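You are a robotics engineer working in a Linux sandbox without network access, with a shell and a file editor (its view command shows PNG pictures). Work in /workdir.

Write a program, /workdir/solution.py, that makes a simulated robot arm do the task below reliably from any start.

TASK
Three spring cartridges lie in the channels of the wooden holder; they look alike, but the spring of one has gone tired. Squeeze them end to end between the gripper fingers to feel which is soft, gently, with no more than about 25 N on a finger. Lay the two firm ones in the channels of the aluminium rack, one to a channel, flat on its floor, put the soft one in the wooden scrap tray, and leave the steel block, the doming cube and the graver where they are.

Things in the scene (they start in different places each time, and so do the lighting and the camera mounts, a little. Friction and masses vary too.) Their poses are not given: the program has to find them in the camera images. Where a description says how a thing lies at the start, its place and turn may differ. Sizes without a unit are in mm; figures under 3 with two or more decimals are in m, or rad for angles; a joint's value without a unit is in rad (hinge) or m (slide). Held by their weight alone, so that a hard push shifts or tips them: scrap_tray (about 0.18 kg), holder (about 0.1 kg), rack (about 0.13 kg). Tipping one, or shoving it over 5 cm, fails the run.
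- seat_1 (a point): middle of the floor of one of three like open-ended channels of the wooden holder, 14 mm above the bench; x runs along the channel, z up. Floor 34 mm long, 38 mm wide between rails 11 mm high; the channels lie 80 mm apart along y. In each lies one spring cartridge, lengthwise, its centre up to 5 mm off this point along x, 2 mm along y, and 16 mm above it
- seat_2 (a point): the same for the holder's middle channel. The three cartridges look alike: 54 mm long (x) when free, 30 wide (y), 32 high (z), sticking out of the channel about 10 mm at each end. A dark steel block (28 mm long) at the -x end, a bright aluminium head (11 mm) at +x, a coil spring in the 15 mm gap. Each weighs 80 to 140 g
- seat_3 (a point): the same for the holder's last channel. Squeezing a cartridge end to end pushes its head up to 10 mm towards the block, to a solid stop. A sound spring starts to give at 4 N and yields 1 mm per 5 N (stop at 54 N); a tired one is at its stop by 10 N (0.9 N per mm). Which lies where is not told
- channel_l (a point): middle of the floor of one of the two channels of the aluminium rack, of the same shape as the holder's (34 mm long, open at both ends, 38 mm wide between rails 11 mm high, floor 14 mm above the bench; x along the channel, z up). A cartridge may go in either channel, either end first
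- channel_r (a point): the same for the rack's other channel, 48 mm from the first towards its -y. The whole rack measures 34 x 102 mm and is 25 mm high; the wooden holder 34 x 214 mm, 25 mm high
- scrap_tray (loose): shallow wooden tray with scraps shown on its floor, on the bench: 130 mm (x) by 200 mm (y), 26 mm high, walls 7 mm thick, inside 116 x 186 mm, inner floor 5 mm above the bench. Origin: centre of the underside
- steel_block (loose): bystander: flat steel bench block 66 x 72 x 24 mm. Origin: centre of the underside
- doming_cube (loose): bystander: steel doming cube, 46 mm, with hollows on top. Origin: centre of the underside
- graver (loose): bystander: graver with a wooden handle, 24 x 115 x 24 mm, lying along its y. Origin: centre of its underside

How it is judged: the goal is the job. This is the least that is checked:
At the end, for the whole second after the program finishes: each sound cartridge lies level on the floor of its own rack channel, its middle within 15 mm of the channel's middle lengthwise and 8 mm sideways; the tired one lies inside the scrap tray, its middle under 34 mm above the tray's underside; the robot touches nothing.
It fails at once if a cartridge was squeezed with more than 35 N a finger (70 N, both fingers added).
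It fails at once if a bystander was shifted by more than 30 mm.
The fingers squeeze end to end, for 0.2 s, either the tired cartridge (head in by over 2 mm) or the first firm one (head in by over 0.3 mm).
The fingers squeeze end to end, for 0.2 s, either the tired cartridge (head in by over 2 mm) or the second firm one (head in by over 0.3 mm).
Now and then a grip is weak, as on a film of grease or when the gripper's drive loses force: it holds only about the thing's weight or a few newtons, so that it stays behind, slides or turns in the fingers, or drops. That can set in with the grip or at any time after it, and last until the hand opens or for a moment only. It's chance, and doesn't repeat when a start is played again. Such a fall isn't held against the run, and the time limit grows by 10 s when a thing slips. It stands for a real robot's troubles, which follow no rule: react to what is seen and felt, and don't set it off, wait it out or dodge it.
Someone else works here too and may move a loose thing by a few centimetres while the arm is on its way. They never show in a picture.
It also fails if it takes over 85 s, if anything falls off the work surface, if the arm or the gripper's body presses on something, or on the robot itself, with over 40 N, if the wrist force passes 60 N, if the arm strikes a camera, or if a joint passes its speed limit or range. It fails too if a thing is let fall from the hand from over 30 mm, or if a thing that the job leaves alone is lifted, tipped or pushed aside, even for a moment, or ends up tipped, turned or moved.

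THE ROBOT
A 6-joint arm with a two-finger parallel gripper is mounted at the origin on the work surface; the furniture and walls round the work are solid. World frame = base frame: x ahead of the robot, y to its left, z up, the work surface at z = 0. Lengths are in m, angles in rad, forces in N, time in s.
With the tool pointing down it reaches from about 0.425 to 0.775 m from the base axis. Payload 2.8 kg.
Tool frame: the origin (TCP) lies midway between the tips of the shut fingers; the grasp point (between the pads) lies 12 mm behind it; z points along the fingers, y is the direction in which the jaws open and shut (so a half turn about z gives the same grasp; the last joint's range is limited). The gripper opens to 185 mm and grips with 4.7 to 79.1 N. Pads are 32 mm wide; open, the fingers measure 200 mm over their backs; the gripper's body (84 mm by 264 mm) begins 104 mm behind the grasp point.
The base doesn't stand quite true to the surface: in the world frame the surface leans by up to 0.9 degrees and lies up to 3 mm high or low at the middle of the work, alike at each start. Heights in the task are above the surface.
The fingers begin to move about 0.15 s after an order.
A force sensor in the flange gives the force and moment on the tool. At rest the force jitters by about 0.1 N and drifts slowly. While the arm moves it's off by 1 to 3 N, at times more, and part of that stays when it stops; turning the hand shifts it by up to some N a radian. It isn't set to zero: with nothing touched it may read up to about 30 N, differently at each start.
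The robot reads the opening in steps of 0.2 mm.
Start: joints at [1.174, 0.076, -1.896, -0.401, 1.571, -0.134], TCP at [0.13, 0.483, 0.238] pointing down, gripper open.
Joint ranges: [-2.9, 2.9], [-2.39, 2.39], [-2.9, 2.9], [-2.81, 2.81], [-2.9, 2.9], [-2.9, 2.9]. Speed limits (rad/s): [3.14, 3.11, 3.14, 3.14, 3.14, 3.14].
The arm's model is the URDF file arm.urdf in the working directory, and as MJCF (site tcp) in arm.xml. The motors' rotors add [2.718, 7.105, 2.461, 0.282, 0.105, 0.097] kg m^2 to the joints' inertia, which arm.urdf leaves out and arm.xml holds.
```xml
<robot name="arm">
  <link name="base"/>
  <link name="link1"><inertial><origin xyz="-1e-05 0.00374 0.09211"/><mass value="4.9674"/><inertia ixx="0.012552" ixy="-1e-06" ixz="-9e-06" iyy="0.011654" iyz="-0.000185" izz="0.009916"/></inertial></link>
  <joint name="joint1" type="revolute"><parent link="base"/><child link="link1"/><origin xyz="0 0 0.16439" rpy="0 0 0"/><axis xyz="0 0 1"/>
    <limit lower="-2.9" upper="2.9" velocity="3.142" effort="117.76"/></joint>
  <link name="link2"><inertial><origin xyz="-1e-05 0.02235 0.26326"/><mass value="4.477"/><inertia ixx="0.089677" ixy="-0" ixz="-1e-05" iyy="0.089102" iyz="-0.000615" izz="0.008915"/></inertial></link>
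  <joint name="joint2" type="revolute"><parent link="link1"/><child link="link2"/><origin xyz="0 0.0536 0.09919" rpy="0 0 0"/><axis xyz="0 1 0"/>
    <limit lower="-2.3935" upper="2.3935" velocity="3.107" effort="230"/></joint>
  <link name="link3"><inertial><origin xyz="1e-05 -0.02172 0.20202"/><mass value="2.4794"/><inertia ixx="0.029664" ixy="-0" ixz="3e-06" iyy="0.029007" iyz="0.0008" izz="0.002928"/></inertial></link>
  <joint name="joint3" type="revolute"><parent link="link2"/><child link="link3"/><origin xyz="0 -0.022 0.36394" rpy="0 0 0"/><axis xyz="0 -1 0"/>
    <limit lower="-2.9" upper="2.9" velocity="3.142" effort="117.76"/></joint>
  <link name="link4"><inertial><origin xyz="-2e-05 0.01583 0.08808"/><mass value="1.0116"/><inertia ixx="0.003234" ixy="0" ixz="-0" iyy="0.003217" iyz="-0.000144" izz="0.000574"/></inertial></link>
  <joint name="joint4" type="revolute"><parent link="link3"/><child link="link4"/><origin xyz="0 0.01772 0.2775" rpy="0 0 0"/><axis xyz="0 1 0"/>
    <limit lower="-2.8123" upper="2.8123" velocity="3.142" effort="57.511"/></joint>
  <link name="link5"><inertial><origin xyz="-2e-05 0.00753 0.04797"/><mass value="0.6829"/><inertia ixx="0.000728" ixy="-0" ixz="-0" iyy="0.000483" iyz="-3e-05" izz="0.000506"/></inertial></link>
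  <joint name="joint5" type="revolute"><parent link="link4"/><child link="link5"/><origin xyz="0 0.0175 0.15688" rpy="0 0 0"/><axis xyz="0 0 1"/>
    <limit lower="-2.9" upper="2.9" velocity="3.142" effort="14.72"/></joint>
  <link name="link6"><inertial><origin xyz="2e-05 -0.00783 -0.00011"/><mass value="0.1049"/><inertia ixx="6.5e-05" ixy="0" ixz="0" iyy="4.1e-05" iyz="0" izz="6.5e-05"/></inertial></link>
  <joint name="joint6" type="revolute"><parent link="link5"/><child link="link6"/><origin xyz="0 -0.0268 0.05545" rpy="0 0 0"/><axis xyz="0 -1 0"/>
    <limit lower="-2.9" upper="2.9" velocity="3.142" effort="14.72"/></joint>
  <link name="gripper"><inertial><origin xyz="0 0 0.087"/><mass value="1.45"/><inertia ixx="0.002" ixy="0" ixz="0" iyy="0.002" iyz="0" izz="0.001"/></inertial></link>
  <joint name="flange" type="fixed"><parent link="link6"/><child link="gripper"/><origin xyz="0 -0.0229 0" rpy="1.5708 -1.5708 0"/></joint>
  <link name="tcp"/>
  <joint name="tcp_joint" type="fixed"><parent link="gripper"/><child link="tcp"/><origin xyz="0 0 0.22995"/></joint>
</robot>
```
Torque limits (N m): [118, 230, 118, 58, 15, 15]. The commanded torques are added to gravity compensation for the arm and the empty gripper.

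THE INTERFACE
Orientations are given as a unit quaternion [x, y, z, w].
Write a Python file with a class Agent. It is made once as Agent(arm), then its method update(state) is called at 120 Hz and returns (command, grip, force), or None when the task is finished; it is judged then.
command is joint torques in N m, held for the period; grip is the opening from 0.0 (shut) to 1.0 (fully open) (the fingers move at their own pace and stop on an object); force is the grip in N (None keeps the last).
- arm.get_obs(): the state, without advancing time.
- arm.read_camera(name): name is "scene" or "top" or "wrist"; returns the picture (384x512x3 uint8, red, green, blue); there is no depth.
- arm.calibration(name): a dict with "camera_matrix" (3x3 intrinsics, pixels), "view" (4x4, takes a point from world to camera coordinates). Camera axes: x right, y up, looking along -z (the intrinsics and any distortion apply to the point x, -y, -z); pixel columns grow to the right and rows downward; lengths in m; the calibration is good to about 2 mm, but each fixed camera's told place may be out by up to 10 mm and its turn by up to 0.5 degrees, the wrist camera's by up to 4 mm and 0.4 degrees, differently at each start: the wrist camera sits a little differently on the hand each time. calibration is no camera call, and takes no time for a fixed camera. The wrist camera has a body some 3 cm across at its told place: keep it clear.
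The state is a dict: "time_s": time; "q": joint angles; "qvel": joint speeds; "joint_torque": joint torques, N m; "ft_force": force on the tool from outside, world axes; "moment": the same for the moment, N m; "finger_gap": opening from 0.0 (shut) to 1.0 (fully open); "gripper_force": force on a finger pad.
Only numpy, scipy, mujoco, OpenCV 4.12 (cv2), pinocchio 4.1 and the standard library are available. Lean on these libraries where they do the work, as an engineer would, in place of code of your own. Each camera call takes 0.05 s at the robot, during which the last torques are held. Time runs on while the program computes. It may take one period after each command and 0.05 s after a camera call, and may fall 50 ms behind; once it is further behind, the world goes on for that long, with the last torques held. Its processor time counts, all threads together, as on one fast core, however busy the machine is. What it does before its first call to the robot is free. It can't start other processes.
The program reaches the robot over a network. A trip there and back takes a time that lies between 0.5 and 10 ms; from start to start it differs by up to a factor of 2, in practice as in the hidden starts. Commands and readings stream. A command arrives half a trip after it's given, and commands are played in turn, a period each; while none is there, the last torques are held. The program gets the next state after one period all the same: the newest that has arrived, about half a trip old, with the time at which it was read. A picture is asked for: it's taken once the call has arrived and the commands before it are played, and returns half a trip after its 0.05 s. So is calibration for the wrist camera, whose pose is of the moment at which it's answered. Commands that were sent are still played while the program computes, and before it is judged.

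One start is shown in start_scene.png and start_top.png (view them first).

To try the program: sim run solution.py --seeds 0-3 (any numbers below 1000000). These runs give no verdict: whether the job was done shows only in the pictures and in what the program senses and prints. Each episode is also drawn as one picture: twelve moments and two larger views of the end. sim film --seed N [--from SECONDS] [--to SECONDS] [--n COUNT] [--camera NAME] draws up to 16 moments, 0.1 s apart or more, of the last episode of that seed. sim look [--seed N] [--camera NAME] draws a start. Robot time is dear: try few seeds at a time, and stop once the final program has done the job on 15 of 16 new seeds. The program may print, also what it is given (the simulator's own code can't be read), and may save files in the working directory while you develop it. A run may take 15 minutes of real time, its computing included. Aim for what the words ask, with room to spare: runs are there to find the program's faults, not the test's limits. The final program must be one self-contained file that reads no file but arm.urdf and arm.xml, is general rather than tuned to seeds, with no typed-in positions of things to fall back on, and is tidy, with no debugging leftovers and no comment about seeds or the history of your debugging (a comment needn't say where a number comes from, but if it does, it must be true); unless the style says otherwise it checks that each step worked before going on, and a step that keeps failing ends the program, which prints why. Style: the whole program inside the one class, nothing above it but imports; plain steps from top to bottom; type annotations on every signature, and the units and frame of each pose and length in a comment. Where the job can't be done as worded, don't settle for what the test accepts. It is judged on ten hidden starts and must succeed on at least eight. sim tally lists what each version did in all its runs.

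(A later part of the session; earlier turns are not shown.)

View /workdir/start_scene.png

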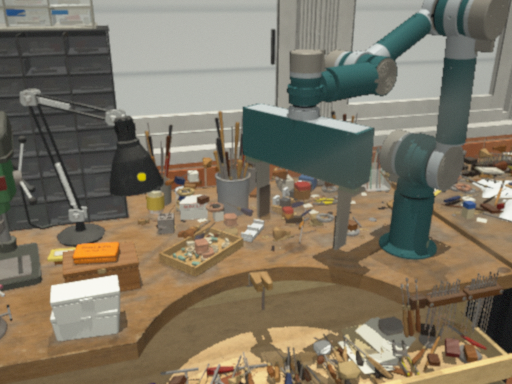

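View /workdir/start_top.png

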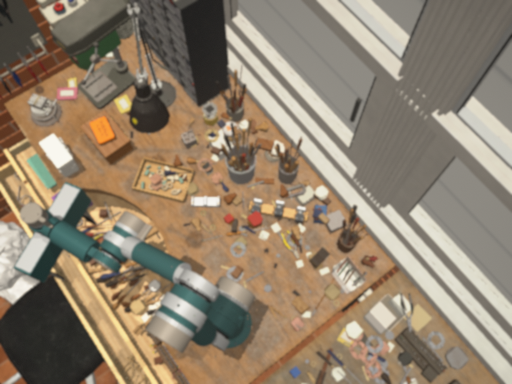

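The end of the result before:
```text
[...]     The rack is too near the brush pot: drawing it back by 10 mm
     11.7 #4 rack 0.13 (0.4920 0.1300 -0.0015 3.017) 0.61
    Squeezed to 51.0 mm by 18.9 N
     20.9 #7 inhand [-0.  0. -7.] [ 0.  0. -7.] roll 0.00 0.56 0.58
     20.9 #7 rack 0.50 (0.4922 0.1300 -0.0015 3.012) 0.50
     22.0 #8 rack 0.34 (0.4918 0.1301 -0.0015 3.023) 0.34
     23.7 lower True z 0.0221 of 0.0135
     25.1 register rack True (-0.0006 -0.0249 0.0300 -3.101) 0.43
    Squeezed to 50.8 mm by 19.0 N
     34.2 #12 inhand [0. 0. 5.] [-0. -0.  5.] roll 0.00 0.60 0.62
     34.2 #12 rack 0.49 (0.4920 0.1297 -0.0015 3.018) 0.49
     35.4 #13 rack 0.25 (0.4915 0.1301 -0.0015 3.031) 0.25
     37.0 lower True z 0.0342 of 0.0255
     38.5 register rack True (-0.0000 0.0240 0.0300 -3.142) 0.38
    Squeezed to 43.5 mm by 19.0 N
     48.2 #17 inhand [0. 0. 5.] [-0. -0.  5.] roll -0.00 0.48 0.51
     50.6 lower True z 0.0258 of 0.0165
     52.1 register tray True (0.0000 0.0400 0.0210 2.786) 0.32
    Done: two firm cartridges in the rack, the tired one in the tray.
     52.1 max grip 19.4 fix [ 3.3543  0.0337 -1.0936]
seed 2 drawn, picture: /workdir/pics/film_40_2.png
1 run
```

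```bash
cd /workdir && wc solution.py && sed -n 1,400p solution.py
```

```bash
cd /workdir && sed -n 401,900p solution.py
```

```text
  995  6778 56023 solution.py
import itertools
from types import SimpleNamespace
from typing import Any, Generator, Optional, Sequence

import cv2
import mujoco
import numpy as np
from scipy.optimize import minimize
from scipy.spatial.transform import Rotation


class Agent:
    """Squeezes three spring cartridges, racks the firm ones and scraps the tired one.

    Lengths are in m, angles in rad, forces in N and times in s throughout.
    A "pose" is a 4x4 matrix from a thing's frame to the world frame, unless a comment says
    otherwise. The frame of a cartridge is at its centre, x towards its head; the frames of
    holder, rack and tray are at the centre of their undersides, with the task's axes.
    A "hand" is [x, y, z, yaw, tilt, lean]: the TCP in the world frame, the heading of the
    tool's x axis about world z, and its turns away from pointing straight down, about the
    jaw axis (tilt) and about the tool's x axis (lean).
    The steps of the job are generators: each yield lets one control period pass.
    """

    class Failure(Exception):
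        """The job cannot go on."""

    class Retry(Exception):
        """This try at a cartridge went wrong: it has to be found and gripped afresh."""

    PERIOD = 1 / 120  # s
    TRIES = 6  # per cartridge

    # Arm and gripper.
    BANDWIDTH = np.array([24.0, 24.0, 24.0, 30.0, 30.0, 30.0])  # rad/s, joint servos
    DRY_FRICTION = np.array([4.2, 8.3, 5.3, 2.3, 0.15, 0.6])  # N m
    VISCOUS_FRICTION = np.array([3.5, 7.0, 5.3, 1.3, 0.3, 0.3])  # N m s/rad
    WRIST_TURN = 2.7  # rad, the part of the last joint's range that is used
    FULL_GAP = 0.185  # m, between the pads
    OPEN_GAP = 0.068  # m, between the pads: 7 mm clear of each end of a cartridge
    RELEASE_GAP = 0.062  # m, between the pads: just enough to let a cartridge go
    LIGHT_GRIP, TEST_GRIP, PINCHED_GRIP = 8.0, 19.0, 25.0  # N on a finger; the last ends a move
    # At the test force a tired cartridge is at its stop, 44 mm long, and a sound one 51 mm.
    TIRED_BELOW, FIRM_RANGE = 0.0485, (0.0497, 0.0522)  # m
    TOUCH_FORCE, BUMP_FORCE = 5.0, 14.0  # N at the wrist that end a slow and a fast move
    TIP_DEPTHS = (0.007, -0.005)  # m past a cartridge's centre: best and least for the fingertips

    # Things, in their own frames.
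    FREE_LENGTH, TRAVEL, HALF_HEIGHT = 0.054, 0.010, 0.016  # m, cartridge
    CHANNEL_FLOOR, RAIL_TOP, TRAY_FLOOR = 0.014, 0.025, 0.005  # m above the underside
    SEATS = (-0.08, 0.0, 0.08)  # m along the holder's y
    CHANNELS = (-0.024, 0.024)  # m along the rack's y
    BRIGHT, DARK, PALE_WOOD, YELLOW_WOOD, RUBBER = range(5)  # materials told apart in a picture
    EDGE_RADIUS = (0.002, 0.0025, 0.001, 0.001, 0.0)  # m, of parts made of each of them
    IGNORED = -1  # material of a box that hides others but whose own outline is not sought

    # The bench and its fixed furniture, world frame.
    BENCH_Z = -0.0015  # m, within a millimetre where the things stand
    WORK_CENTRE, WORK_HALF_SIZE = (0.5, 0.0), (0.2, 0.45)  # m, (x, y) of the area searched
    CLEAR_Z = 0.130  # m, TCP height that clears the brush pots
    OVERVIEW_Z = 0.190  # m, TCP height from which the camera takes in the whole tray
    CARRY_Z = 0.070  # m, TCP height that takes a held cartridge over the others
    LANE_X, LANE_END_Y = 0.42, 0.01  # m, the way between the red jar and the brush pots
    IN_REACH_Y = 0.15  # m, from this y on the bench before the rack is not too near the base
    # The sill and the frame of the window, which runs diagonally behind the holder: steps
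    # that begin where x - y has the first value (m) and are as high as the second (m).
    WINDOW_STEPS = ((0.775, 0.146), (0.850, 0.197))
    LAMP_CLEAR_X = 0.41  # m, up to this TCP x the gripper's body passes in front of the lamp
    POT_CENTRE, POT_RADIUS, POT_MARGIN = (0.566, 0.036), 0.055, 0.003  # m, the big brush pot
    RACK_PULL = 0.04  # m, the most that the rack is ever drawn back from that pot
    USUAL_YAW = -np.pi / 2  # rad, hand heading that keeps the camera away from the lamp
    TRAY_YAW = -2.05  # rad, hand heading that keeps the gripper's body away from it too

    def __init__(self, arm: Any) -> None:
        self.model = mujoco.MjModel.from_xml_path("arm.xml")
        self.model.opt.gravity[:] = 0  # the robot adds gravity compensation itself
        self.data = mujoco.MjData(self.model)
        self.arm = arm
        self.state = arm.get_obs()

        self.q = np.array(self.state["q"], float)  # rad, joint reference
        self.q_speed, self.q_accel, self.q_error_sum = np.zeros((3, 6))
        tool = self.tool_pose(self.q)
        self.hand = np.r_[tool[:3, 3], self.heading(tool), 0.0, 0.0]  # hand reference
        self.gap_order, self.grip_order = self.FULL_GAP, self.LIGHT_GRIP  # m, N
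        self.free_force = np.array(self.state["ft_force"], float)  # N, world: reading if untouched
        self.in_hand: Optional[np.ndarray] = None  # pose of the held cartridge in the tool frame
        self.last_seen = np.eye(4)  # pose at which the cartridge being sorted was last known
        self.misses: list[np.ndarray] = []  # poses at which it has since been gripped in vain

        self.camera_fix = np.eye(4)  # tool frame: from the wrist camera's told pose to its true one
        self.poses: dict[str, np.ndarray] = {}  # of holder, rack and tray
        self.seen_closely: set[str] = set()  # those of them that the wrist camera has located
        # The cartridges that lie in each of them: y of the place in m -> pose in its frame.
        self.contents: dict[str, dict[float, np.ndarray]] = {
            "holder": {y: self.pose(0, y, self.CHANNEL_FLOOR + self.HALF_HEIGHT) for y in self.SEATS},
            "rack": {},
            "tray": {},
        }
        self.steps = self.job()

    def update(self, state: dict) -> Optional[tuple[np.ndarray, float, float]]:
        self.state = state
        try:
            next(self.steps)
        except StopIteration:
            return None
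        except (self.Failure, self.Retry) as reason:
            print(f"Stopped: {reason}")
            return None
        return self.servo_torque(), self.gap_order / self.FULL_GAP, self.grip_order

    # ------------------------------------------------------------------ the job

    def job(self) -> Generator[None, None, None]:
        yield from self.calibrate_wrist_camera()
        self.gap_order = self.OPEN_GAP
        rack_guesses = yield from self.survey_bench()
        yield from self.inspect_tray()
        yield from self.confirm_rack(rack_guesses)
        yield from self.make_room_at_rack()

        # The cartridge nearest the rack goes first, so none is carried over another.
        def distance_to_rack(seat: float) -> float:
            return np.linalg.norm((self.channel_place("holder", seat) - self.poses["rack"])[:2, 3])

        for seat in sorted(self.SEATS, key=distance_to_rack):
            yield from self.sort_cartridge(seat)
        print("Done: two firm cartridges in the rack, the tired one in the tray.")

    def sort_cartridge(self, seat: float) -> Generator[None, None, None]:
        """Tests the cartridge at `seat` (m, holder y) and puts it where it belongs."""
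        cartridge, seen = yield from self.find_in_holder(seat)
        del self.contents["holder"][seat]
        self.last_seen, self.misses, goal = cartridge, [], None
        for attempt in range(self.TRIES):
            try:
                if abs(cartridge[2, 0]) > 0.9:
                    yield from self.lay_flat(cartridge)
                    raise self.Retry("the cartridge stood on end")
                square = yield from self.grip(cartridge, sure=seen and attempt == 0)
                length = yield from self.squeeze()
                # Held askew a cartridge seems longer, never shorter: only "firm" needs doubting.
                if length < self.TIRED_BELOW:
                    goal = "tray"
                elif square and goal != "tray" and self.FIRM_RANGE[0] < length < self.FIRM_RANGE[1]:
                    goal = "rack"
                else:
                    yield from self.set_down_on_bench()
                    raise self.Retry("the cartridge was askew between the pads")
                if len(self.contents[goal]) == (1 if goal == "tray" else 2):
                    raise self.Failure(f"one cartridge too many feels right for the {goal}")
                yield from self.carry_to(goal)
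                yield from self.lay_down(goal)
                yield from self.check_laid(goal)
                return
            except self.Retry as reason:
                print(f"Trying again: {reason}")
            yield from self.let_go()
            cartridge, seen = yield from self.find_again()
            if seen and goal is not None and self.register(cartridge, goal):
                return
        raise self.Failure(f"a cartridge was not in its place after {self.TRIES} tries")

    def calibrate_wrist_camera(self) -> Generator[None, None, None]:
        """Finds how the wrist camera really sits from where it sees the open pads."""
        view = yield from self.look("wrist")
        half = self.gap() / 2  # m
        pads = np.array([  # the black rubber of the pads, as boxes in the tool frame
            [-0.0153, half + 0.0006, -0.0658, 0.0141, half + 0.0036, -0.0007, self.RUBBER],
            [-0.0153, -half - 0.0036, -0.0658, 0.0141, -half - 0.0006, -0.0007, self.RUBBER],
        ])
        seen, score = self.refine([view.whole], pads, view.tool, [0.008, 0.008, 0.008, 0, 0, 0.015], (8, 4, 2, 1.2))
        if score < 0.3:
            raise self.Failure("the wrist camera does not show the finger pads")
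        self.camera_fix = np.linalg.inv(seen) @ view.tool

    def survey_bench(self) -> Generator[None, None, list[np.ndarray]]:
        """Finds holder and tray roughly from overhead; returns poses for the rack, best first."""
        view = yield from self.look("top")
        view.materials *= 0.35  # so that only the strongest contrasts count in full
        centre, ranked = self.pose(*self.WORK_CENTRE, self.BENCH_Z), {}
        for name in ("holder", "rack", "tray"):
            turns = np.arange(0, 2 * np.pi if name == "holder" else np.pi, np.pi / 24)
            boxes = self.shape(name)
            guesses = self.search(view, boxes, centre, self.WORK_HALF_SIZE, turns, 0.005)
            fits = [self.refine([view], boxes, guess, [0.01, 0.01, 0, 0, 0, 0.15], (1.2,)) for guess in guesses]
            ranked[name] = [pose for pose, score in sorted(fits, key=lambda fit: -fit[1]) if score > 0.08]
            if not ranked[name]:
                raise self.Failure(f"the {name} is not in the overhead picture")
            self.poses[name] = ranked[name][0]
        return ranked["rack"]

    def inspect_tray(self) -> Generator[None, None, None]:
        """Locates the tray with the empty hand's camera, keeping to the side away from the lamp."""
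        x, y = self.poses["tray"][:2, 3]  # m, world
        yield from self.travel(np.array([min(x, self.LAMP_CLEAR_X), y + 0.06, self.OVERVIEW_Z, self.USUAL_YAW, 0, 0]))
        self.locate((yield from self.look("wrist")), "tray")

    def confirm_rack(self, guesses: list[np.ndarray]) -> Generator[None, None, None]:
        """Looks closely at each guessed pose in turn: from afar, white clutter is like the rack."""
        for self.poses["rack"] in guesses:
            yield from self.travel(self.viewpoint(self.poses["rack"], 0.06, self.CLEAR_Z))
            view = yield from self.look("wrist")
            _, (self.poses["rack"], score) = self.best_fits(view, "rack")
            if score > 0.35:
                self.seen_closely.add("rack")
                return
        raise self.Failure("the rack is in none of the places where it seemed to be")

    def make_room_at_rack(self) -> Generator[None, None, None]:
        """If the big pot leaves no room for a finger, draws the empty rack back just enough."""
        drawn = 0.0  # m
        for _ in range(self.TRIES):
            if self.room_at_rack(0.0) > self.POT_MARGIN:
                return
            pulls = np.arange(0.005, self.RACK_PULL - drawn, 0.0025)  # m
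            pull = next((pull for pull in pulls if self.room_at_rack(pull) > 2 * self.POT_MARGIN), None)
            if pull is None or self.contents["rack"]:
                break
            print(f"The rack is too near the brush pot: drawing it back by {1000 * pull:.0f} mm")
            far_end = self.rack_place()
            self.gap_order = self.FREE_LENGTH - 0.006
            yield from self.travel(self.hand_over(far_end, self.BENCH_Z + self.RAIL_TOP + 0.01))
            if not (yield from self.lower(self.BENCH_Z + 0.006, 0.035)):
                yield from self.close_gently()
                yield from self.move([self.hand - [pull, 0, 0, 0, 0, 0]])
                yield from self.release(self.FREE_LENGTH)
            self.gap_order, before = self.OPEN_GAP, self.poses["rack"]
            yield from self.travel(self.viewpoint(self.pose(-pull, 0, 0) @ before, 0.06, self.CLEAR_Z))
            self.locate((yield from self.look("wrist")), "rack")
            drawn += np.linalg.norm((self.poses["rack"] - before)[:2, 3])
        raise self.Failure("the brush pot blocks a channel of the rack")

    def inspect_holder(self) -> Generator[None, None, SimpleNamespace]:
        """Locates the holder with the empty hand's camera over it; returns the view."""
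        yield from self.travel(self.viewpoint(self.poses["holder"], 0.03, self.CLEAR_Z))
        view = yield from self.look("wrist")
        if self.locate(view, "holder"):
            # The cartridges lie anyhow along their channels: only the wood tells x and the turn.
            wood = self.shape("holder")
            wood[wood[:, 6] != self.PALE_WOOD, 6] = self.IGNORED
            limits = [0.006, 0, 0, 0, 0, 0.08]
            self.poses["holder"], _ = self.refine([view], wood, self.poses["holder"], limits, (3, 1.5))
        return view

    def find_in_holder(self, seat: float) -> Generator[None, None, tuple[np.ndarray, bool]]:
        """Brings the hand over the cartridge at `seat` (m, holder y).

        Returns its pose and True, or, if clutter hides it, the seat's pose for it and False.
        """
        for _ in range(2):
            views = [(yield from self.inspect_holder())]
            nominal = self.channel_place("holder", seat)
            yield from self.travel(self.at_height(self.grasp_for(nominal), self.CARRY_Z))
            views.append((yield from self.look("wrist")))
            if not self.seems_moved(views[-1], "holder"):
                break
        limits = [0.007, 0.003, 0, 0, 0, 0.02]
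        pose, score = self.refine(views, self.cartridge_shape(), nominal, limits, (4, 2, 1.2))
        return (pose, True) if score > 0.2 else (nominal, False)

    def grip(self, cartridge: np.ndarray, sure: bool) -> Generator[None, None, bool]:
        """Closes lightly on the ends of the cartridge at that pose; True if square to them.

        Unless `sure` of the pose, the fingers come down wider apart.
        """
        self.misses.append(cartridge)  # until the fingers show otherwise
        grasp = self.grasp_for(cartridge)
        slant = abs(self.hand_pose(grasp)[:3, 2] @ cartridge[:3, 0])  # sine, of pads to end faces
        self.gap_order = self.OPEN_GAP + 0.025 * slant + (0.0 if sure else 0.010)
        top = cartridge[2, 3] + self.HALF_HEIGHT  # m, world
        top_in_channel = self.BENCH_Z + self.CHANNEL_FLOOR + 2 * self.HALF_HEIGHT  # m, world
        yield from self.travel(self.at_height(grasp, max(top, top_in_channel) + 0.009 + 0.04 * slant))
        if (yield from self.lower(grasp[2], 0.035)):
            if self.hand[2] > top - 0.005:
                raise self.Retry("the hand met something above the cartridge")
            yield from self.move([self.at_height(self.hand, self.hand[2] + 0.001)])

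        yield from self.close_gently()
        if not self.has_cartridge():
            raise self.Retry("the fingers did not close on the ends of a cartridge")

        self.last_seen, self.misses = cartridge, []
        local = np.linalg.inv(self.hand_pose(self.hand)) @ cartridge
        self.in_hand = self.held_pose(local[0, 3], local[2, 3], np.arctan2(local[0, 2], -local[2, 2]), local[1, 0])
        yield from self.move([self.at_height(self.hand, self.hand[2] + 0.002)])  # off its floor
        return slant < 0.07

    def squeeze(self) -> Generator[None, None, float]:
        """Presses the gripped cartridge with the test force; returns its length then, m."""
        for self.grip_order in np.linspace(self.LIGHT_GRIP, self.TEST_GRIP, 24):
            yield
        yield from self.wait_for_fingers()
        readings = []
        for _ in range(36):
            readings.append((self.gap(), self.state["gripper_force"]))
            yield
        self.check_hold()
        lengths, forces = np.transpose(readings)  # m, N
        if forces.min() < 0.85 * self.TEST_GRIP:
            raise self.Retry(f"the grip held only {forces.min():.1f} N, too little for the test")
        print(f"Squeezed to {1000 * lengths.mean():.1f} mm by {forces.mean():.1f} N")
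        return lengths.mean()

    def set_down_on_bench(self, tilt: float = 0.0) -> Generator[None, None, None]:
        """Rests the load on the bench before the rack, the hand tilted by `tilt` (rad)."""
        x, y = self.poses["rack"][:2, 3]  # m, world
        spot = np.array([min(x - 0.08, self.LANE_X - 0.04), max(y, self.IN_REACH_Y), self.CARRY_Z, self.USUAL_YAW, 0, 0])
        tilted = spot + [0, 0, 0, 0, tilt, 0]
        yield from self.move([*self.lane(), spot, tilted, self.at_height(tilted, self.BENCH_Z + 0.048)])
        if not (yield from self.lower(self.BENCH_Z + 0.004 + 0.016 * np.sin(tilt), 0.03)):
            raise self.Retry("the cartridge was not felt to meet the bench")
        self.last_seen = self.pose(*spot[:2], self.BENCH_Z + self.HALF_HEIGHT)
        yield from self.release(self.OPEN_GAP + 0.010)
        yield from self.move([self.at_height(tilted, self.CARRY_Z), spot])

    def lay_flat(self, cartridge: np.ndarray) -> Generator[None, None, None]:
        """Takes a standing cartridge by its sides and rests it tilted past its balance."""
        self.misses.append(cartridge)
        z = cartridge[2, 3] + 0.008  # m, world: the fingertips stay above any rail or rim
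        hands = [self.hand_over(cartridge @ self.turned(turn, np.pi / 2), z) for turn in (0, np.pi / 2)]
        grasp = min(hands, key=lambda hand: abs(hand[3] - self.USUAL_YAW))
        self.gap_order = self.FREE_LENGTH
        yield from self.travel(self.at_height(grasp, z + 0.03))
        if (yield from self.lower(z, 0.035)):
            raise self.Retry("the hand met something above the standing cartridge")
        yield from self.close_gently()
        if not 0.027 < self.gap() < 0.040:
            raise self.Retry("the fingers did not close on the sides of a cartridge")
        self.grip_order, self.last_seen, self.misses = self.TEST_GRIP, cartridge, []
        yield from self.set_down_on_bench(tilt=1.0)

    def carry_to(self, goal: str) -> Generator[None, None, None]:
        """Carries the cartridge low, past the front of the rack, to where its goal is in view."""
        before_rack = self.pose(-0.055, 0, 0) @ self.poses["rack"]
        path = [*self.lane(), self.viewpoint(before_rack, 0.055 if goal == "rack" else 0.02, self.CARRY_Z)]
        if goal == "tray":
            path.append(self.hand_over(self.tray_place(), self.CARRY_Z))
        yield from self.move(path)

    def lay_down(self, goal: str) -> Generator[None, None, None]:
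        """Lowers the cartridge until it is felt to rest on its goal's floor, and lets go."""
        for attempt in range(self.TRIES):
            view = yield from self.look("wrist")
            self.measure_in_hand(view)
            self.locate(view, goal)
            if goal == "rack" and self.room_at_rack(0.0) < 0:
                yield from self.set_down_on_bench()
                yield from self.make_room_at_rack()
                raise self.Retry("the rack had to be drawn back first")
            place = self.tray_place() if goal == "tray" else self.rack_place()
            hand = self.hand_for(place)
            yield from self.move([self.at_height(hand, self.CARRY_Z)])
            view = yield from self.look("wrist")
            if attempt > 0 or not self.seems_moved(view, goal):
                clear = self.BENCH_Z + self.RAIL_TOP + self.HALF_HEIGHT + 0.007  # m, world z of its centre
                yield from self.move([self.at_height(hand, hand[2] + clear - place[2, 3])])
                touched = yield from self.lower(hand[2] - 0.008, 0.02)
                if touched and self.hand[2] < hand[2] + (0.012 if goal == "tray" else 0.006):
                    self.last_seen = self.hand_pose(hand) @ self.in_hand
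                    yield from self.release(self.RELEASE_GAP)
                    return
                print(f"The cartridge did not meet the {goal}'s floor where it should")
            yield from self.carry_to(goal)
        raise self.Failure(f"a cartridge would not go down into the {goal}")

    def close_gently(self) -> Generator[None, None, None]:
        """Closes the fingers slowly, with the light force."""
        self.grip_order = self.LIGHT_GRIP
        while self.gap_order > self.FREE_LENGTH - 2 * self.TRAVEL:
            self.gap_order -= 0.06 * self.PERIOD
            yield
        self.gap_order = 0.0
        yield from self.wait_for_fingers()

    def release(self, gap: float) -> Generator[None, None, None]:
        """Opens the fingers to `gap` (m)."""
        self.in_hand, self.gap_order = None, gap
        for _ in range(240):
            yield
            if self.gap() > gap - 0.001:
                return
        raise self.Failure("the fingers do not open")

    def check_laid(self, goal: str) -> Generator[None, None, None]:
        """Lifts the hand off and looks whether the cartridge stayed where it was laid."""
        above = self.at_height(self.hand, self.CARRY_Z + 0.02)
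        back = min(above[0], self.LANE_X + 0.02)  # m, world x: further out, brushes block the view
        yield from self.move([above, np.r_[back, above[1:]]])
        self.gap_order = self.OPEN_GAP
        view = yield from self.look("wrist")
        limits = [0.015, 0.012, 0, 0, 0, 0.2]
        seen, score = self.refine([view], self.cartridge_shape(), self.last_seen, limits, (5, 2.5, 1.2))
        if score > 0.4:  # if clutter hides it, the touch has to do
            self.last_seen = seen
        if not self.register(self.last_seen, goal):
            raise self.Retry(f"the cartridge does not lie right in the {goal}")

    def let_go(self) -> Generator[None, None, None]:
```

```text
        """Opens the hand after a mishap, first setting down whatever is still in it."""
        carried, self.in_hand = self.in_hand is not None, None
        yield from self.wait_for_fingers()
        if carried and self.gap() > 0.01 and self.hand[2] > self.BENCH_Z + self.RAIL_TOP + self.HALF_HEIGHT:
            yield from self.lower(self.BENCH_Z + 0.005, 0.03)
            self.last_seen = self.pose(*self.hand[:3], self.heading(self.last_seen))
        yield from self.release(max(self.gap_order, self.OPEN_GAP))

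    def find_again(self) -> Generator[None, None, tuple[np.ndarray, bool]]:
        """Looks for a lost cartridge from two sides of where it was last known.

        Returns its pose and True, or, if clutter hides it, the pose to feel at and False.
        """
        x, y = self.last_seen[:2, 3]  # m, world
        far_x = min(x + 0.035, self.LAMP_CLEAR_X if y > 0.18 else self.LANE_X + 0.04)  # m, world
        others = [self.poses[name] @ local for name in self.contents for local in self.contents[name].values()]
        views = []
        for dx, dy in ((-0.06, 0.08), (0.0, 0.04)):
            yield from self.travel(np.array([far_x + dx, y + dy, self.OVERVIEW_Z, self.USUAL_YAW, 0, 0]))
            views.append((yield from self.look("wrist")))
            for other in others:
                self.hide(views[-1], other, self.box_corners(self.FREE_LENGTH / 2, 0.016, 0.017))

        lying = self.cartridge_shape()
        standing = lying[:, [2, 1, 0, 5, 4, 3, 6]]
        fits = []  # (merit, score, pose)
        for boxes, turns, pitch in ((lying, 32, 0.0), (standing, 8, -np.pi / 2)):
            height = boxes[:, 5].max()  # m, of its centre
            for view, floor in zip(views, (0.0, self.CHANNEL_FLOOR)):
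                centre = self.pose(x, y, self.BENCH_Z + floor + height)
                for guess in self.search(view, boxes, centre, (0.11, 0.13), np.arange(turns) * np.pi / 16, 0.0025, 6):
                    pose, score = self.refine(views, boxes, guess, [0.008, 0.008, 0.025, 0, 0, 0.25], (4, 1.5))
                    above_bench = pose[2, 3] > self.BENCH_Z + height - 0.007
                    if above_bench and (boxes is lying or self.top_is_bright(views, pose, height)):
                        # Nearness counts for a fit, a vain grip at the same place against it.
                        missed = sum(np.linalg.norm((pose - miss)[:2, 3]) < 0.012 for miss in self.misses)
                        merit = score - 1.2 * np.hypot(pose[0, 3] - x, pose[1, 3] - y) - 0.1 * missed
                        fits.append((merit, score, pose @ self.turned(0, pitch)))
        merit, score, pose = max(fits, key=lambda fit: fit[0], default=(0.0, 0.0, None))
        if merit < 0.3:
            in_the_air = self.last_seen[2, 3] > self.RAIL_TOP + self.HALF_HEIGHT
            below = self.pose(x, y, self.BENCH_Z + self.HALF_HEIGHT, self.heading(self.last_seen))
            return (below if in_the_air else self.last_seen), False

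        # It may lie aslant, on a rail or a rim.
        limits = [0.008, 0.008, 0.01, 0.35, 0.35, 0.15]
        starts = [pose @ self.turned(*turn) for turn in ((0, 0), (-0.45, 0), (0.45, 0), (0, -0.4), (0, 0.4))]
        slants = [self.refine(views, lying, start, limits, (4, 2.5, 1.5)) for start in starts]
        slanted, slanted_score = max(slants, key=lambda fit: fit[1])
        return (slanted if slanted_score > 1.08 * score else pose), True

    def register(self, cartridge: np.ndarray, goal: str) -> bool:
        """Notes the cartridge at that pose as put away, if it lies as it should in its goal."""
        local = np.linalg.inv(self.poses[goal]) @ cartridge
        x, y, z = local[:3, 3]  # m, goal's frame
        level = np.abs(local[2, 1:3]).max() > np.cos(0.12)
        if goal == "tray":
            place, fits = 0.0, abs(x) < 0.04 and abs(y) < 0.075 and z < 0.027
        else:
            place = min(self.CHANNELS, key=lambda channel: abs(channel - y))
            fits = (
                place not in self.contents[goal]
                and abs(x) < 0.008
                and abs(y - place) < 0.0055
                and abs(z - self.CHANNEL_FLOOR - self.HALF_HEIGHT) < 0.005
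                and abs(local[0, 0]) > np.cos(0.15)
                and level
            )
        if fits:
            self.contents[goal][place] = local
        return fits

    # ------------------------------------------------------------------ places and grasps

    def lane(self) -> list[np.ndarray]:
        """Hands that lift the load and, from the holder's side, take it past window and pots."""
        x, y = self.hand[:2]  # m, world
        path = [self.at_height(self.hand, self.CARRY_Z)]
        if y < self.LANE_END_Y:
            free_to_turn_x = y + self.WINDOW_STEPS[1][0] - 0.205  # m, world: no corner can reach the frame
            for point in ((min(x, self.LANE_X, free_to_turn_x), y), (self.LANE_X, self.LANE_END_Y)):
                path.append(np.array([*point, self.CARRY_Z, self.USUAL_YAW, 0, 0]))
        return path

    def channel_place(self, name: str, y: float) -> np.ndarray:
        """Pose for a cartridge in the channel at y (m, own frame) of the holder or the rack."""
        return self.poses[name] @ self.pose(0, y, self.CHANNEL_FLOOR + self.HALF_HEIGHT)

    def rack_place(self) -> np.ndarray:
        """Pose for a cartridge in a free channel of the rack, the far one first."""
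        places = [self.channel_place("rack", y) for y in self.CHANNELS if y not in self.contents["rack"]]
        return max(places, key=lambda place: place[1, 3])

    def room_at_rack(self, pull: float) -> float:
        """Least distance (m) from the big pot to the fingers in the rack's free channels,
        were the rack `pull` m nearer the robot."""
        back = self.RELEASE_GAP / 2 + 0.012  # m, from the TCP to a finger's back at the pot's rim
        fingers = np.array([(x, y, 0, 1) for x in (-back, back) for y in (-0.016, 0, 0.016)])
        free = [self.channel_place("rack", y) for y in self.CHANNELS if y not in self.contents["rack"]]
        points = np.vstack([fingers @ place.T for place in free])[:, :2] - [pull, 0]  # m, world
        return np.linalg.norm(points - self.POT_CENTRE, axis=1).min() - self.POT_RADIUS

    def tray_place(self) -> np.ndarray:
        """Pose for a cartridge in the half of the tray that is further from the lamp."""
        halves = [self.poses["tray"] @ self.pose(0, y, self.TRAY_FLOOR + self.HALF_HEIGHT) for y in (-0.04, 0.04)]
        return self.pose(*min(halves, key=lambda half: half[1, 3])[:3, 3], self.TRAY_YAW + np.pi / 2)

    def hand_over(self, thing: np.ndarray, z: float) -> np.ndarray:
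        """Hand at height z (m, world) over a pose, its jaws along that pose's x."""
        x, y = thing[:2, 3]
        yaws = self.heading(thing) + np.pi / 2 + np.pi * np.arange(-2, 2)
        usable = yaws[np.abs(np.arctan2(y, x) - yaws) < self.WRIST_TURN]
        return np.array([x, y, z, usable[np.argmin(np.abs(usable - self.USUAL_YAW))], 0.0, 0.0])

    def viewpoint(self, thing: np.ndarray, offset: float, z: float) -> np.ndarray:
        """Hand at height z (m, world) with a pose `offset` m to its camera's side."""
        hand = self.hand_over(thing, z)
        hand[:2] -= offset * np.array([np.cos(hand[3]), np.sin(hand[3])])
        return hand

    @staticmethod
    def at_height(hand: np.ndarray, z: float) -> np.ndarray:
        """The same hand with its TCP at height z (m, world)."""
        return np.r_[hand[:2], z, hand[3:]]

    def grasp_for(self, cartridge: np.ndarray) -> np.ndarray:
        """Hand for gripping the cartridge at that pose end to end.

        Near the window it grips higher up, and if need be leans, to keep its body clear.
        """
        centre = np.r_[cartridge[:2, 3], max(cartridge[2, 3], self.BENCH_Z + self.HALF_HEIGHT)]  # m, world
        hand = self.hand_over(cartridge, centre[2])
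        best, least = self.TIP_DEPTHS
        for lean in sorted(np.linspace(-0.4, 0.4, 41), key=abs):
            hand[5] = lean
            along_fingers = self.hand_pose(hand)[:3, 2]
            for depth in np.arange(best, least + abs(lean) * self.FREE_LENGTH / 2 - 1e-4, -0.001):
                hand[:3] = centre + depth * along_fingers
                if self.clears_window(hand):
                    return hand
        raise self.Failure("a cartridge lies too near the window for the gripper")

    def clears_window(self, hand: np.ndarray) -> bool:
        """Whether the underside of the gripper's body stays 3 mm above the window's steps."""
        grid = np.meshgrid(np.linspace(-0.042, 0.042, 15), np.linspace(-0.132, 0.132, 45), -0.116, 1.0)  # m, tool
        x, y, z, _ = self.hand_pose(hand) @ np.reshape(grid, (4, -1))
        return all(np.all(z[x - y > edge] > top + 0.003) for edge, top in self.WINDOW_STEPS)

    def held_pose(self, side: float, depth: float, roll: float, head: float) -> np.ndarray:
        """Pose in the tool frame of a cartridge that lies square between the pads.

        Its centre is `side` m along the tool's x and `depth` m along its z, it is turned by
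        `roll` rad about the jaw axis, and the sign of `head` tells which way its head points.
        """
        return self.pose(side, 0, depth) @ self.turned(np.pi, roll) @ self.pose(0, 0, 0, -np.copysign(np.pi / 2, head))

    def hand_for(self, place: np.ndarray) -> np.ndarray:
        """Hand that brings the held cartridge level to the pose `place`."""
        hand = self.hand_over(place, place[2, 3])
        roll = np.arctan2(self.in_hand[0, 2], -self.in_hand[2, 2])
        hand[4] = np.clip((roll + np.pi / 4) % (np.pi / 2) - np.pi / 4, -0.4, 0.4)  # any side will do
        hand[:3] -= self.hand_pose(hand)[:3, :3] @ self.in_hand[:3, 3]
        return hand

    # ------------------------------------------------------------------ shapes
    # A shape is an array of boxes, one to a row: lowest corner, highest corner (m, in the
    # thing's own frame), material.

    def cartridge_shape(self, length: float = FREE_LENGTH) -> np.ndarray:
        """Block, spring and head of a cartridge squeezed to `length` (m)."""
        end, block_end, head_start = length / 2, 0.028 - length / 2, length / 2 - 0.011  # m along x
        x, y, z = np.array([end, 0.015, self.HALF_HEIGHT]) - 0.0004  # m: it looks that much smaller
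        return np.array([
            [-x, -y, -z, block_end, y, z, self.DARK],
            [block_end, -0.007, -0.007, head_start, 0.007, 0.007, self.BRIGHT],
            [head_start, -y, -z, x, y, z, self.BRIGHT],
        ])

    def shape(self, name: str) -> np.ndarray:
        """The holder, the rack or the tray, with the cartridges in its channels."""
        if name == "tray":
            return np.array([[-0.065, -0.1, 0, 0.065, 0.1, 0.026, self.YELLOW_WOOD]])
        channels, material = (self.SEATS, self.PALE_WOOD) if name == "holder" else (self.CHANNELS, self.BRIGHT)
        end = channels[-1] + 0.027
        sides = [-end, *(y + side for y in channels for side in (-0.019, 0.019)), end]
        boxes = [[-0.017, -end, 0, 0.017, end, self.CHANNEL_FLOOR, material]]
        for low, high in zip(sides[::2], sides[1::2]):
            boxes.append([-0.017, low, self.CHANNEL_FLOOR, 0.017, high, self.RAIL_TOP, material])
        for local in self.contents[name].values():
            for box in self.cartridge_shape():
                corners = box[:6].reshape(2, 3) * [np.sign(local[0, 0]), 1, 1] + local[:3, 3]
                boxes.append([*corners.min(axis=0), *corners.max(axis=0), box[6]])
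        return np.array(boxes)

    # ------------------------------------------------------------------ vision

    def look(self, camera: str) -> Generator[None, None, SimpleNamespace]:
        """Lets the arm settle, takes a picture and rates each pixel for each material."""
        yield from self.wait(0.15)
        self.check_hold()
        picture = self.arm.read_camera(camera)
        calibration = self.arm.calibration(camera)
        tool = self.tool_pose(self.state["q"])
        # The camera's pose, with x right, y down and z ahead.
        eye = np.linalg.inv(calibration["view"]) @ np.diag([1.0, -1.0, -1.0, 1.0])
        if camera == "wrist":
            eye = tool @ self.camera_fix @ np.linalg.inv(tool) @ eye
        view = SimpleNamespace(
            eye=eye,
            tool=tool,
            focal=calibration["camera_matrix"][0][0],  # pixels
            projection=np.asarray(calibration["camera_matrix"]) @ np.linalg.inv(eye)[:3],
            materials=self.rate_materials(picture),
            hidden=np.zeros(picture.shape[:2], np.uint8),  # pixels to be left out
            blurred={},
        )
        return self.without_hand(view) if camera == "wrist" else view

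    def rate_materials(self, picture: np.ndarray) -> np.ndarray:
        """One channel per material; a step of about 1 in it marks a clear edge.

        Colour ratios carry most of the weight, because shadows hardly change them.
        """
        rgb = cv2.GaussianBlur(picture.astype(np.float32), (0, 0), 0.6)
        red, green, blue = cv2.split(np.log(rgb + 12))
        light = rgb.mean(axis=2) / 255
        warmth, tint = red - blue, 2 * green - red - blue
        grey = np.clip((0.42 - np.hypot(warmth - 0.04, tint)) / 0.28, 0, 1)
        brown = np.clip((warmth - 0.15) / 0.15, 0, 1)
        yellowness = tint - np.median(tint[::4, ::4][brown[::4, ::4] > 0.5])  # beyond the bench's
        return cv2.merge([
            grey * (0.8 + 1.6 * light),
            grey * (2.6 - 2.6 * light),
            brown * (2.0 * (green - 4.1) + 8.0 * np.clip(tint, -0.1, 0.3)),
            brown * np.clip(14.0 * (yellowness - 0.02), 0, 2),
            2.0 * np.clip((0.28 - light) / 0.22, 0, 1),
        ])

    def without_hand(self, view: SimpleNamespace) -> SimpleNamespace:
        """A wrist view less the pixels of the gripper and its load; `whole` keeps them all."""
        rest = SimpleNamespace(**{**vars(view), "hidden": view.hidden.copy(), "blurred": {}, "whole": view})
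        rest.hidden[320:] = 1  # the gripper's body fills these rows
        half = self.gap() / 2  # m
        profile = ((half, 0), (half + 0.009, 0), (half, -0.11), (half + 0.03, -0.11))  # m, a finger's tool y, z
        for side in (-1, 1):
            self.hide(rest, view.tool, np.array([(x, side * y, z) for x in (-0.017, 0.017) for y, z in profile]))
        if self.in_hand is not None:
            self.hide(rest, view.tool @ self.in_hand, self.box_corners(half, 0.018, 0.018))
        return rest

    def hide(self, view: SimpleNamespace, pose: np.ndarray, corners: np.ndarray) -> None:
        """Leaves out of a view the convex body with these corners (m, in the frame at `pose`)."""
        pixels = self.project(view, pose, corners).round().astype(np.int32)
        cv2.fillConvexPoly(view.hidden, cv2.convexHull(pixels), 1)

    @staticmethod
    def box_corners(*half_sizes: float) -> np.ndarray:
        """The corners (m) of a box about the origin."""
        return np.array(list(itertools.product(*((-half, half) for half in half_sizes))))

    def project(self, view: SimpleNamespace, pose: np.ndarray, points: np.ndarray) -> np.ndarray:
        """Pixels (column, row) of points given in m in the frame at `pose`."""
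        matrix = view.projection @ pose
        scaled = points @ matrix[:, :3].T + matrix[:, 3]
        return (scaled[..., :2] / scaled[..., 2:]).astype(np.float32)

    def sample(self, view: SimpleNamespace, pixels: np.ndarray, blur: float) -> np.ndarray:
        """The material channels, blurred by `blur` pixels, at a grid of pixels; NaN if unseen."""
        if blur not in view.blurred:
            view.blurred[blur] = cv2.GaussianBlur(view.materials, (0, 0), 0.7 * blur)
            view.blurred[blur][view.hidden > 0] = np.nan
        return cv2.remap(view.blurred[blur], pixels, None, cv2.INTER_LINEAR, borderValue=(np.nan,) * 4)

    def outline(
        self, view: SimpleNamespace, boxes: np.ndarray, pose: np.ndarray, spacing: float, width: float
    ) -> tuple[np.ndarray, np.ndarray]:
        """Point pairs that straddle the shape's visible outline, and the material of each.

        The pairs (m, shape's frame; inner points, then outer) lie `spacing` m apart along the
        outline and `width` pixels to either side of it.
        """
        eye = (np.linalg.inv(pose) @ view.eye)[:3, 3]
        points, normals, owners = [], [], []
        for index, box in enumerate(boxes):
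            corners = box[:6].reshape(2, 3)
            facing = np.array([eye < corners[0], eye > corners[1]])
            for along, i, j in itertools.product(range(3), (0, 1), (0, 1)):
                a, b = (along + 1) % 3, (along + 2) % 3
                if facing[i, a] == facing[j, b] or box[6] == self.IGNORED:
                    continue
                low, high = corners[:, along]
                count = max(1, round((high - low) / spacing))
                edge = np.empty((count, 3))
                edge[:, along] = low + (high - low) * (np.arange(count) + 0.5) / count
                edge[:, a], edge[:, b] = corners[i, a], corners[j, b]
                normal = np.zeros(3)
                normal[a], normal[b] = eye[b] - corners[j, b], corners[i, a] - eye[a]
                normal *= np.sign(normal[a] * (2 * i - 1) + normal[b] * (2 * j - 1)) / np.linalg.norm(normal)
                rounding = self.EDGE_RADIUS[int(box[6])] * (np.abs(normal).sum() - 1)
                points += list(edge - rounding * normal)
                normals += [normal] * count
                owners += [index] * count
        points, normals, materials = np.array(points), np.array(normals), boxes[owners, 6].astype(int)

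        # An edge shows if a ray just outside it meets nothing nearer, nor more of its material.
        rays = (points + 0.0015 * normals - eye)[:, None, None] + 1e-12
        crossings = (boxes[:, :6].reshape(-1, 2, 3) - eye) / rays
        enter, leave = crossings.min(axis=2).max(axis=2), crossings.max(axis=2).min(axis=2)
        depth = np.where(enter < leave, enter, np.inf)
        nearest = depth.min(axis=1)
        shows = np.isinf(nearest) | ((nearest > 0.995) & (boxes[depth.argmin(axis=1), 6] != materials))

        step = normals * np.linalg.norm(points - eye, axis=1, keepdims=True) * width / view.focal
        return np.array([points - step, points + step])[:, shows], materials[shows]

    @staticmethod
    def edge_support(inner: np.ndarray, outer: np.ndarray) -> np.ndarray:
        """From 0 to 1: how well the material steps down from inner to outer points."""
        return np.tanh(np.fmax(inner - outer, 0))

    def search(
        self,
        view: SimpleNamespace,
        boxes: np.ndarray,
        centre: np.ndarray,
        half_size: Sequence[float],
        turns: np.ndarray,
        step: float,
        count: int = 4,
    ) -> list[np.ndarray]:
        """The `count` likeliest poses of a shape on a level grid round the pose `centre`.

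        The grid reaches `half_size` (m, world x and y) each way in steps of `step` m, and each
        of `turns` (rad, about the shape's z) is tried at every node.
        """
        eye, z = view.eye[:3, 3], centre[2, 3] + boxes[:, 5].max()  # m, world
        width = max(1.2, round(step * view.focal / np.linalg.norm(eye - centre[:3, 3])))  # pixels
        nodes = np.round(np.array(half_size) / step).astype(int)
        margin = int(1.5 * np.abs(boxes[:, :6]).max() / step) + 12
        xs, ys = (centre[k, 3] + step * np.arange(-nodes[k] - margin, nodes[k] + margin + 1) for k in (0, 1))
        plane = np.stack(np.meshgrid(xs, ys, [z], indexing="ij"), axis=-1)[:, :, 0]
        flat = self.sample(view, self.project(view, np.eye(4), plane), width).transpose(2, 0, 1).copy()
        shifted = np.lib.stride_tricks.sliding_window_view(flat, 2 * nodes + 1, axis=(1, 2))

        scores = []
        for turn in turns:
            pose = centre @ self.pose(0, 0, 0, turn)
            pairs, materials = self.outline(view, boxes, pose, 1.5 * step, width)
            rays = pairs @ pose[:3, :3].T + pose[:3, 3] - eye
            on_plane = eye[:2] + rays[..., :2] * (z - eye[2]) / rays[..., 2:]
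            cells = np.round((on_plane - centre[:2, 3]) / step).astype(int) + margin
            inner, outer = (shifted[materials, cell[:, 0], cell[:, 1]] for cell in cells.clip(0, 2 * margin))
            scores.append(self.edge_support(inner, outer).mean(axis=0))

        scores, poses = np.array(scores), []
        for _ in range(count):
            k, i, j = np.unravel_index(scores.argmax(), scores.shape)
            poses.append(self.pose(step * (i - nodes[0]), step * (j - nodes[1]), 0) @ centre @ self.pose(0, 0, 0, turns[k]))
            scores[:, max(i - 2, 0):i + 3, max(j - 2, 0):j + 3] = -1
        return poses

    def refine(
        self,
        views: list[SimpleNamespace],
        boxes: np.ndarray,
        pose: np.ndarray,
        limits: Sequence[float],
        widths: Sequence[float],
    ) -> tuple[np.ndarray, float]:
        """Fits a shape's outline to the pictures; returns its pose and a score from 0 to 1.

        `limits` bound the shift (m) along and the turn (rad) about the shape's x, y and z.
        `widths` (pixels) are the scales at which edges are sought, from coarse to fine.
        """
        limits = np.array(limits)
        free = limits > 0

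        def moved(shares: np.ndarray) -> np.ndarray:
            change, offset = np.zeros(6), np.eye(4)
            change[free] = shares * limits[free]
            offset[:3, :3], offset[:3, 3] = cv2.Rodrigues(change[3:])[0], change[:3]
            return pose @ offset

        def misfit(shares: np.ndarray) -> float:
            trial, support = moved(shares), 0.0
            for view, (pairs, materials) in zip(views, outlines):
                values = self.sample(view, self.project(view, trial, pairs), width)
                support += float(self.edge_support(*values[:, np.arange(len(materials)), materials]).mean())
            return -support / len(views)

        shares = np.zeros(free.sum())
        for width in widths:
            outlines = [self.outline(view, boxes, moved(shares), 0.002, width) for view in views]
            if free.any():
                strides = np.diag(np.where(shares > 0, -0.3, 0.3) * width / widths[0])
                options = {"initial_simplex": np.vstack([shares, shares + strides]), "xatol": 0.015, "fatol": 1e-3}
                shares = minimize(misfit, shares, method="Nelder-Mead", bounds=[(-1, 1)] * len(shares), options=options).x
        return moved(shares), -misfit(shares)

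    def top_is_bright(self, views: list[SimpleNamespace], pose: np.ndarray, height: float) -> bool:
        """Whether aluminium rather than dark steel shows `height` m above a pose."""
        top = np.array([[[0.0, 0.0, height]]])
        values = [self.sample(view, self.project(view, pose, top), 4)[0, 0] for view in views]
        return any(value[self.BRIGHT] > value[self.DARK] + 0.3 for value in values)

    def best_fits(self, view: SimpleNamespace, name: str) -> tuple[float, tuple[np.ndarray, float]]:
        """The score of a thing at its known pose, and its best pose and score within 6 cm."""
        boxes, known = self.shape(name), self.poses[name]
        near = self.refine([view], boxes, known, [0.0015, 0.0015, 0, 0, 0, 0.015], (1.2,))
        guesses = self.search(view, boxes, known, (0.06, 0.06), np.linspace(-0.4, 0.4, 17), 0.0025)
        fits = [self.refine([view], boxes, guess, [0.005, 0.005, 0, 0, 0, 0.05], (2.5, 1.2)) for guess in guesses]
        return near[1], max([near, *fits], key=lambda fit: fit[1])

    def locate(self, view: SimpleNamespace, name: str) -> bool:
        """Finds the holder, the rack or the tray in a wrist view; True if its pose is new.

        A pose from an earlier close look stands unless another fits clearly better.
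        """
        known_score, (pose, score) = self.best_fits(view, name)
        if score < 0.1:
            raise self.Failure(f"the wrist camera does not find the {name}")
        if name in self.seen_closely and score < 1.2 * known_score:
            return False
        self.poses[name] = pose
        self.seen_closely.add(name)
        return True

    def seems_moved(self, view: SimpleNamespace, name: str) -> bool:
        """Whether a last, partial view before going down shows a thing off its known pose."""
        known_score, (_, score) = self.best_fits(view, name)
        moved = score > 1.4 * known_score + 0.04
        if moved:
            print(f"The {name} seems to have been moved")
        return moved

    def measure_in_hand(self, view: SimpleNamespace) -> None:
        """Updates the held cartridge's pose in the tool frame: it may have slid or turned."""
        boxes, views, gripped = self.cartridge_shape(self.gap()), [view.whole], view.tool @ self.in_hand
        pose, score = self.refine(views, boxes, gripped, [0, 0.005, 0, 0, 0, 0], (3, 1.2))
        slips = []
        for slide, roll in itertools.product((0.0, -0.01), (-0.5, 0.0, 0.5)):
            start = self.pose(0, 0, slide) @ gripped @ self.turned(roll, 0.0)
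            slips.append(self.refine(views, boxes, start, [0, 0.008, 0.008, 0.35, 0, 0], (4, 2, 1.2)))
        slipped, slipped_score = max(slips, key=lambda fit: fit[1])
        if slipped_score > max(1.15 * score, 0.35):
            print("The cartridge has shifted in the fingers")
            pose = slipped
        self.in_hand = np.linalg.inv(view.tool) @ pose

    # ------------------------------------------------------------------ motion

    def travel(self, target: np.ndarray) -> Generator[None, None, None]:
        """Takes the empty hand to `target`, over the pots unless that is close by."""
        close_by = np.linalg.norm(target[:2] - self.hand[:2]) < 0.02 and abs(target[3] - self.hand[3]) < 0.2
        height = max(self.hand[2], target[2], self.CARRY_Z if close_by else self.CLEAR_Z)  # m, world
        yield from self.move([self.at_height(self.hand, height), self.at_height(target, height), target])

    def move(self, path: Sequence[np.ndarray]) -> Generator[None, None, None]:
        """Moves through a list of hands in minimum-jerk legs that overlap to round the corners."""
        start, legs = self.hand, np.diff([self.hand, *path], axis=0)
        legs = legs[np.abs(legs).max(axis=1) > 1e-4]
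        if len(legs) == 0:
            return
        length, turn = np.linalg.norm(legs[:, :3], axis=1), np.abs(legs[:, 3:]).max(axis=1)
        durations = 0.15 + np.maximum((1.9 if self.in_hand is None else 2.2) * np.sqrt(length), 0.9 * turn + 0.3 * np.sqrt(turn))
        begins = np.r_[0, np.cumsum(durations[:-1] - 0.35 * np.minimum(durations[:-1], durations[1:]))]
        clock, pace = 0.0, 1.0
        while clock < begins[-1] + durations[-1] and pace > 0:
            if self.in_hand is not None and (pace < 1 or not self.track_load()):
                pace -= self.PERIOD / 0.2  # the cartridge is gone: brake along the path
            clock += pace * self.PERIOD
            share = np.clip((clock - begins) / durations, 0, 1)
            self.follow(start + (10 * share**3 - 15 * share**4 + 6 * share**5) @ legs)
            yield
            # The sensor's offset creeps as the arm moves; only a quick change is a contact.
            change = self.state["ft_force"] - self.free_force
            self.free_force += change * self.PERIOD / 0.15
            pinched = self.state["gripper_force"] > self.PINCHED_GRIP
            if clock > 0.25 and (pinched or np.linalg.norm(change) > self.BUMP_FORCE):
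                self.halt()
                raise self.Retry("the hand bumped into something")
        self.q_speed, self.q_accel = np.zeros((2, 6))
        self.check_hold()

    def lower(self, z: float, speed: float) -> Generator[None, None, bool]:
        """Lowers the TCP at `speed` (m/s) to z (m, world); True if a touch stopped it first."""
        yield from self.wait(0.1)
        self.free_force = np.array(self.state["ft_force"], float)
        touched, pace = False, 0.0
        while self.hand[2] > z and not touched and (self.in_hand is None or self.track_load()):
            pace = min(1.0, pace + self.PERIOD / 0.1, 0.2 + (self.hand[2] - z) / 0.003)
            self.follow(self.at_height(self.hand, self.hand[2] - pace * speed * self.PERIOD))
            yield
            touched = self.state["ft_force"][2] - self.free_force[2] > self.TOUCH_FORCE
        if touched:
            self.halt()
        self.q_speed, self.q_accel = np.zeros((2, 6))
        self.check_hold()
        return touched
```

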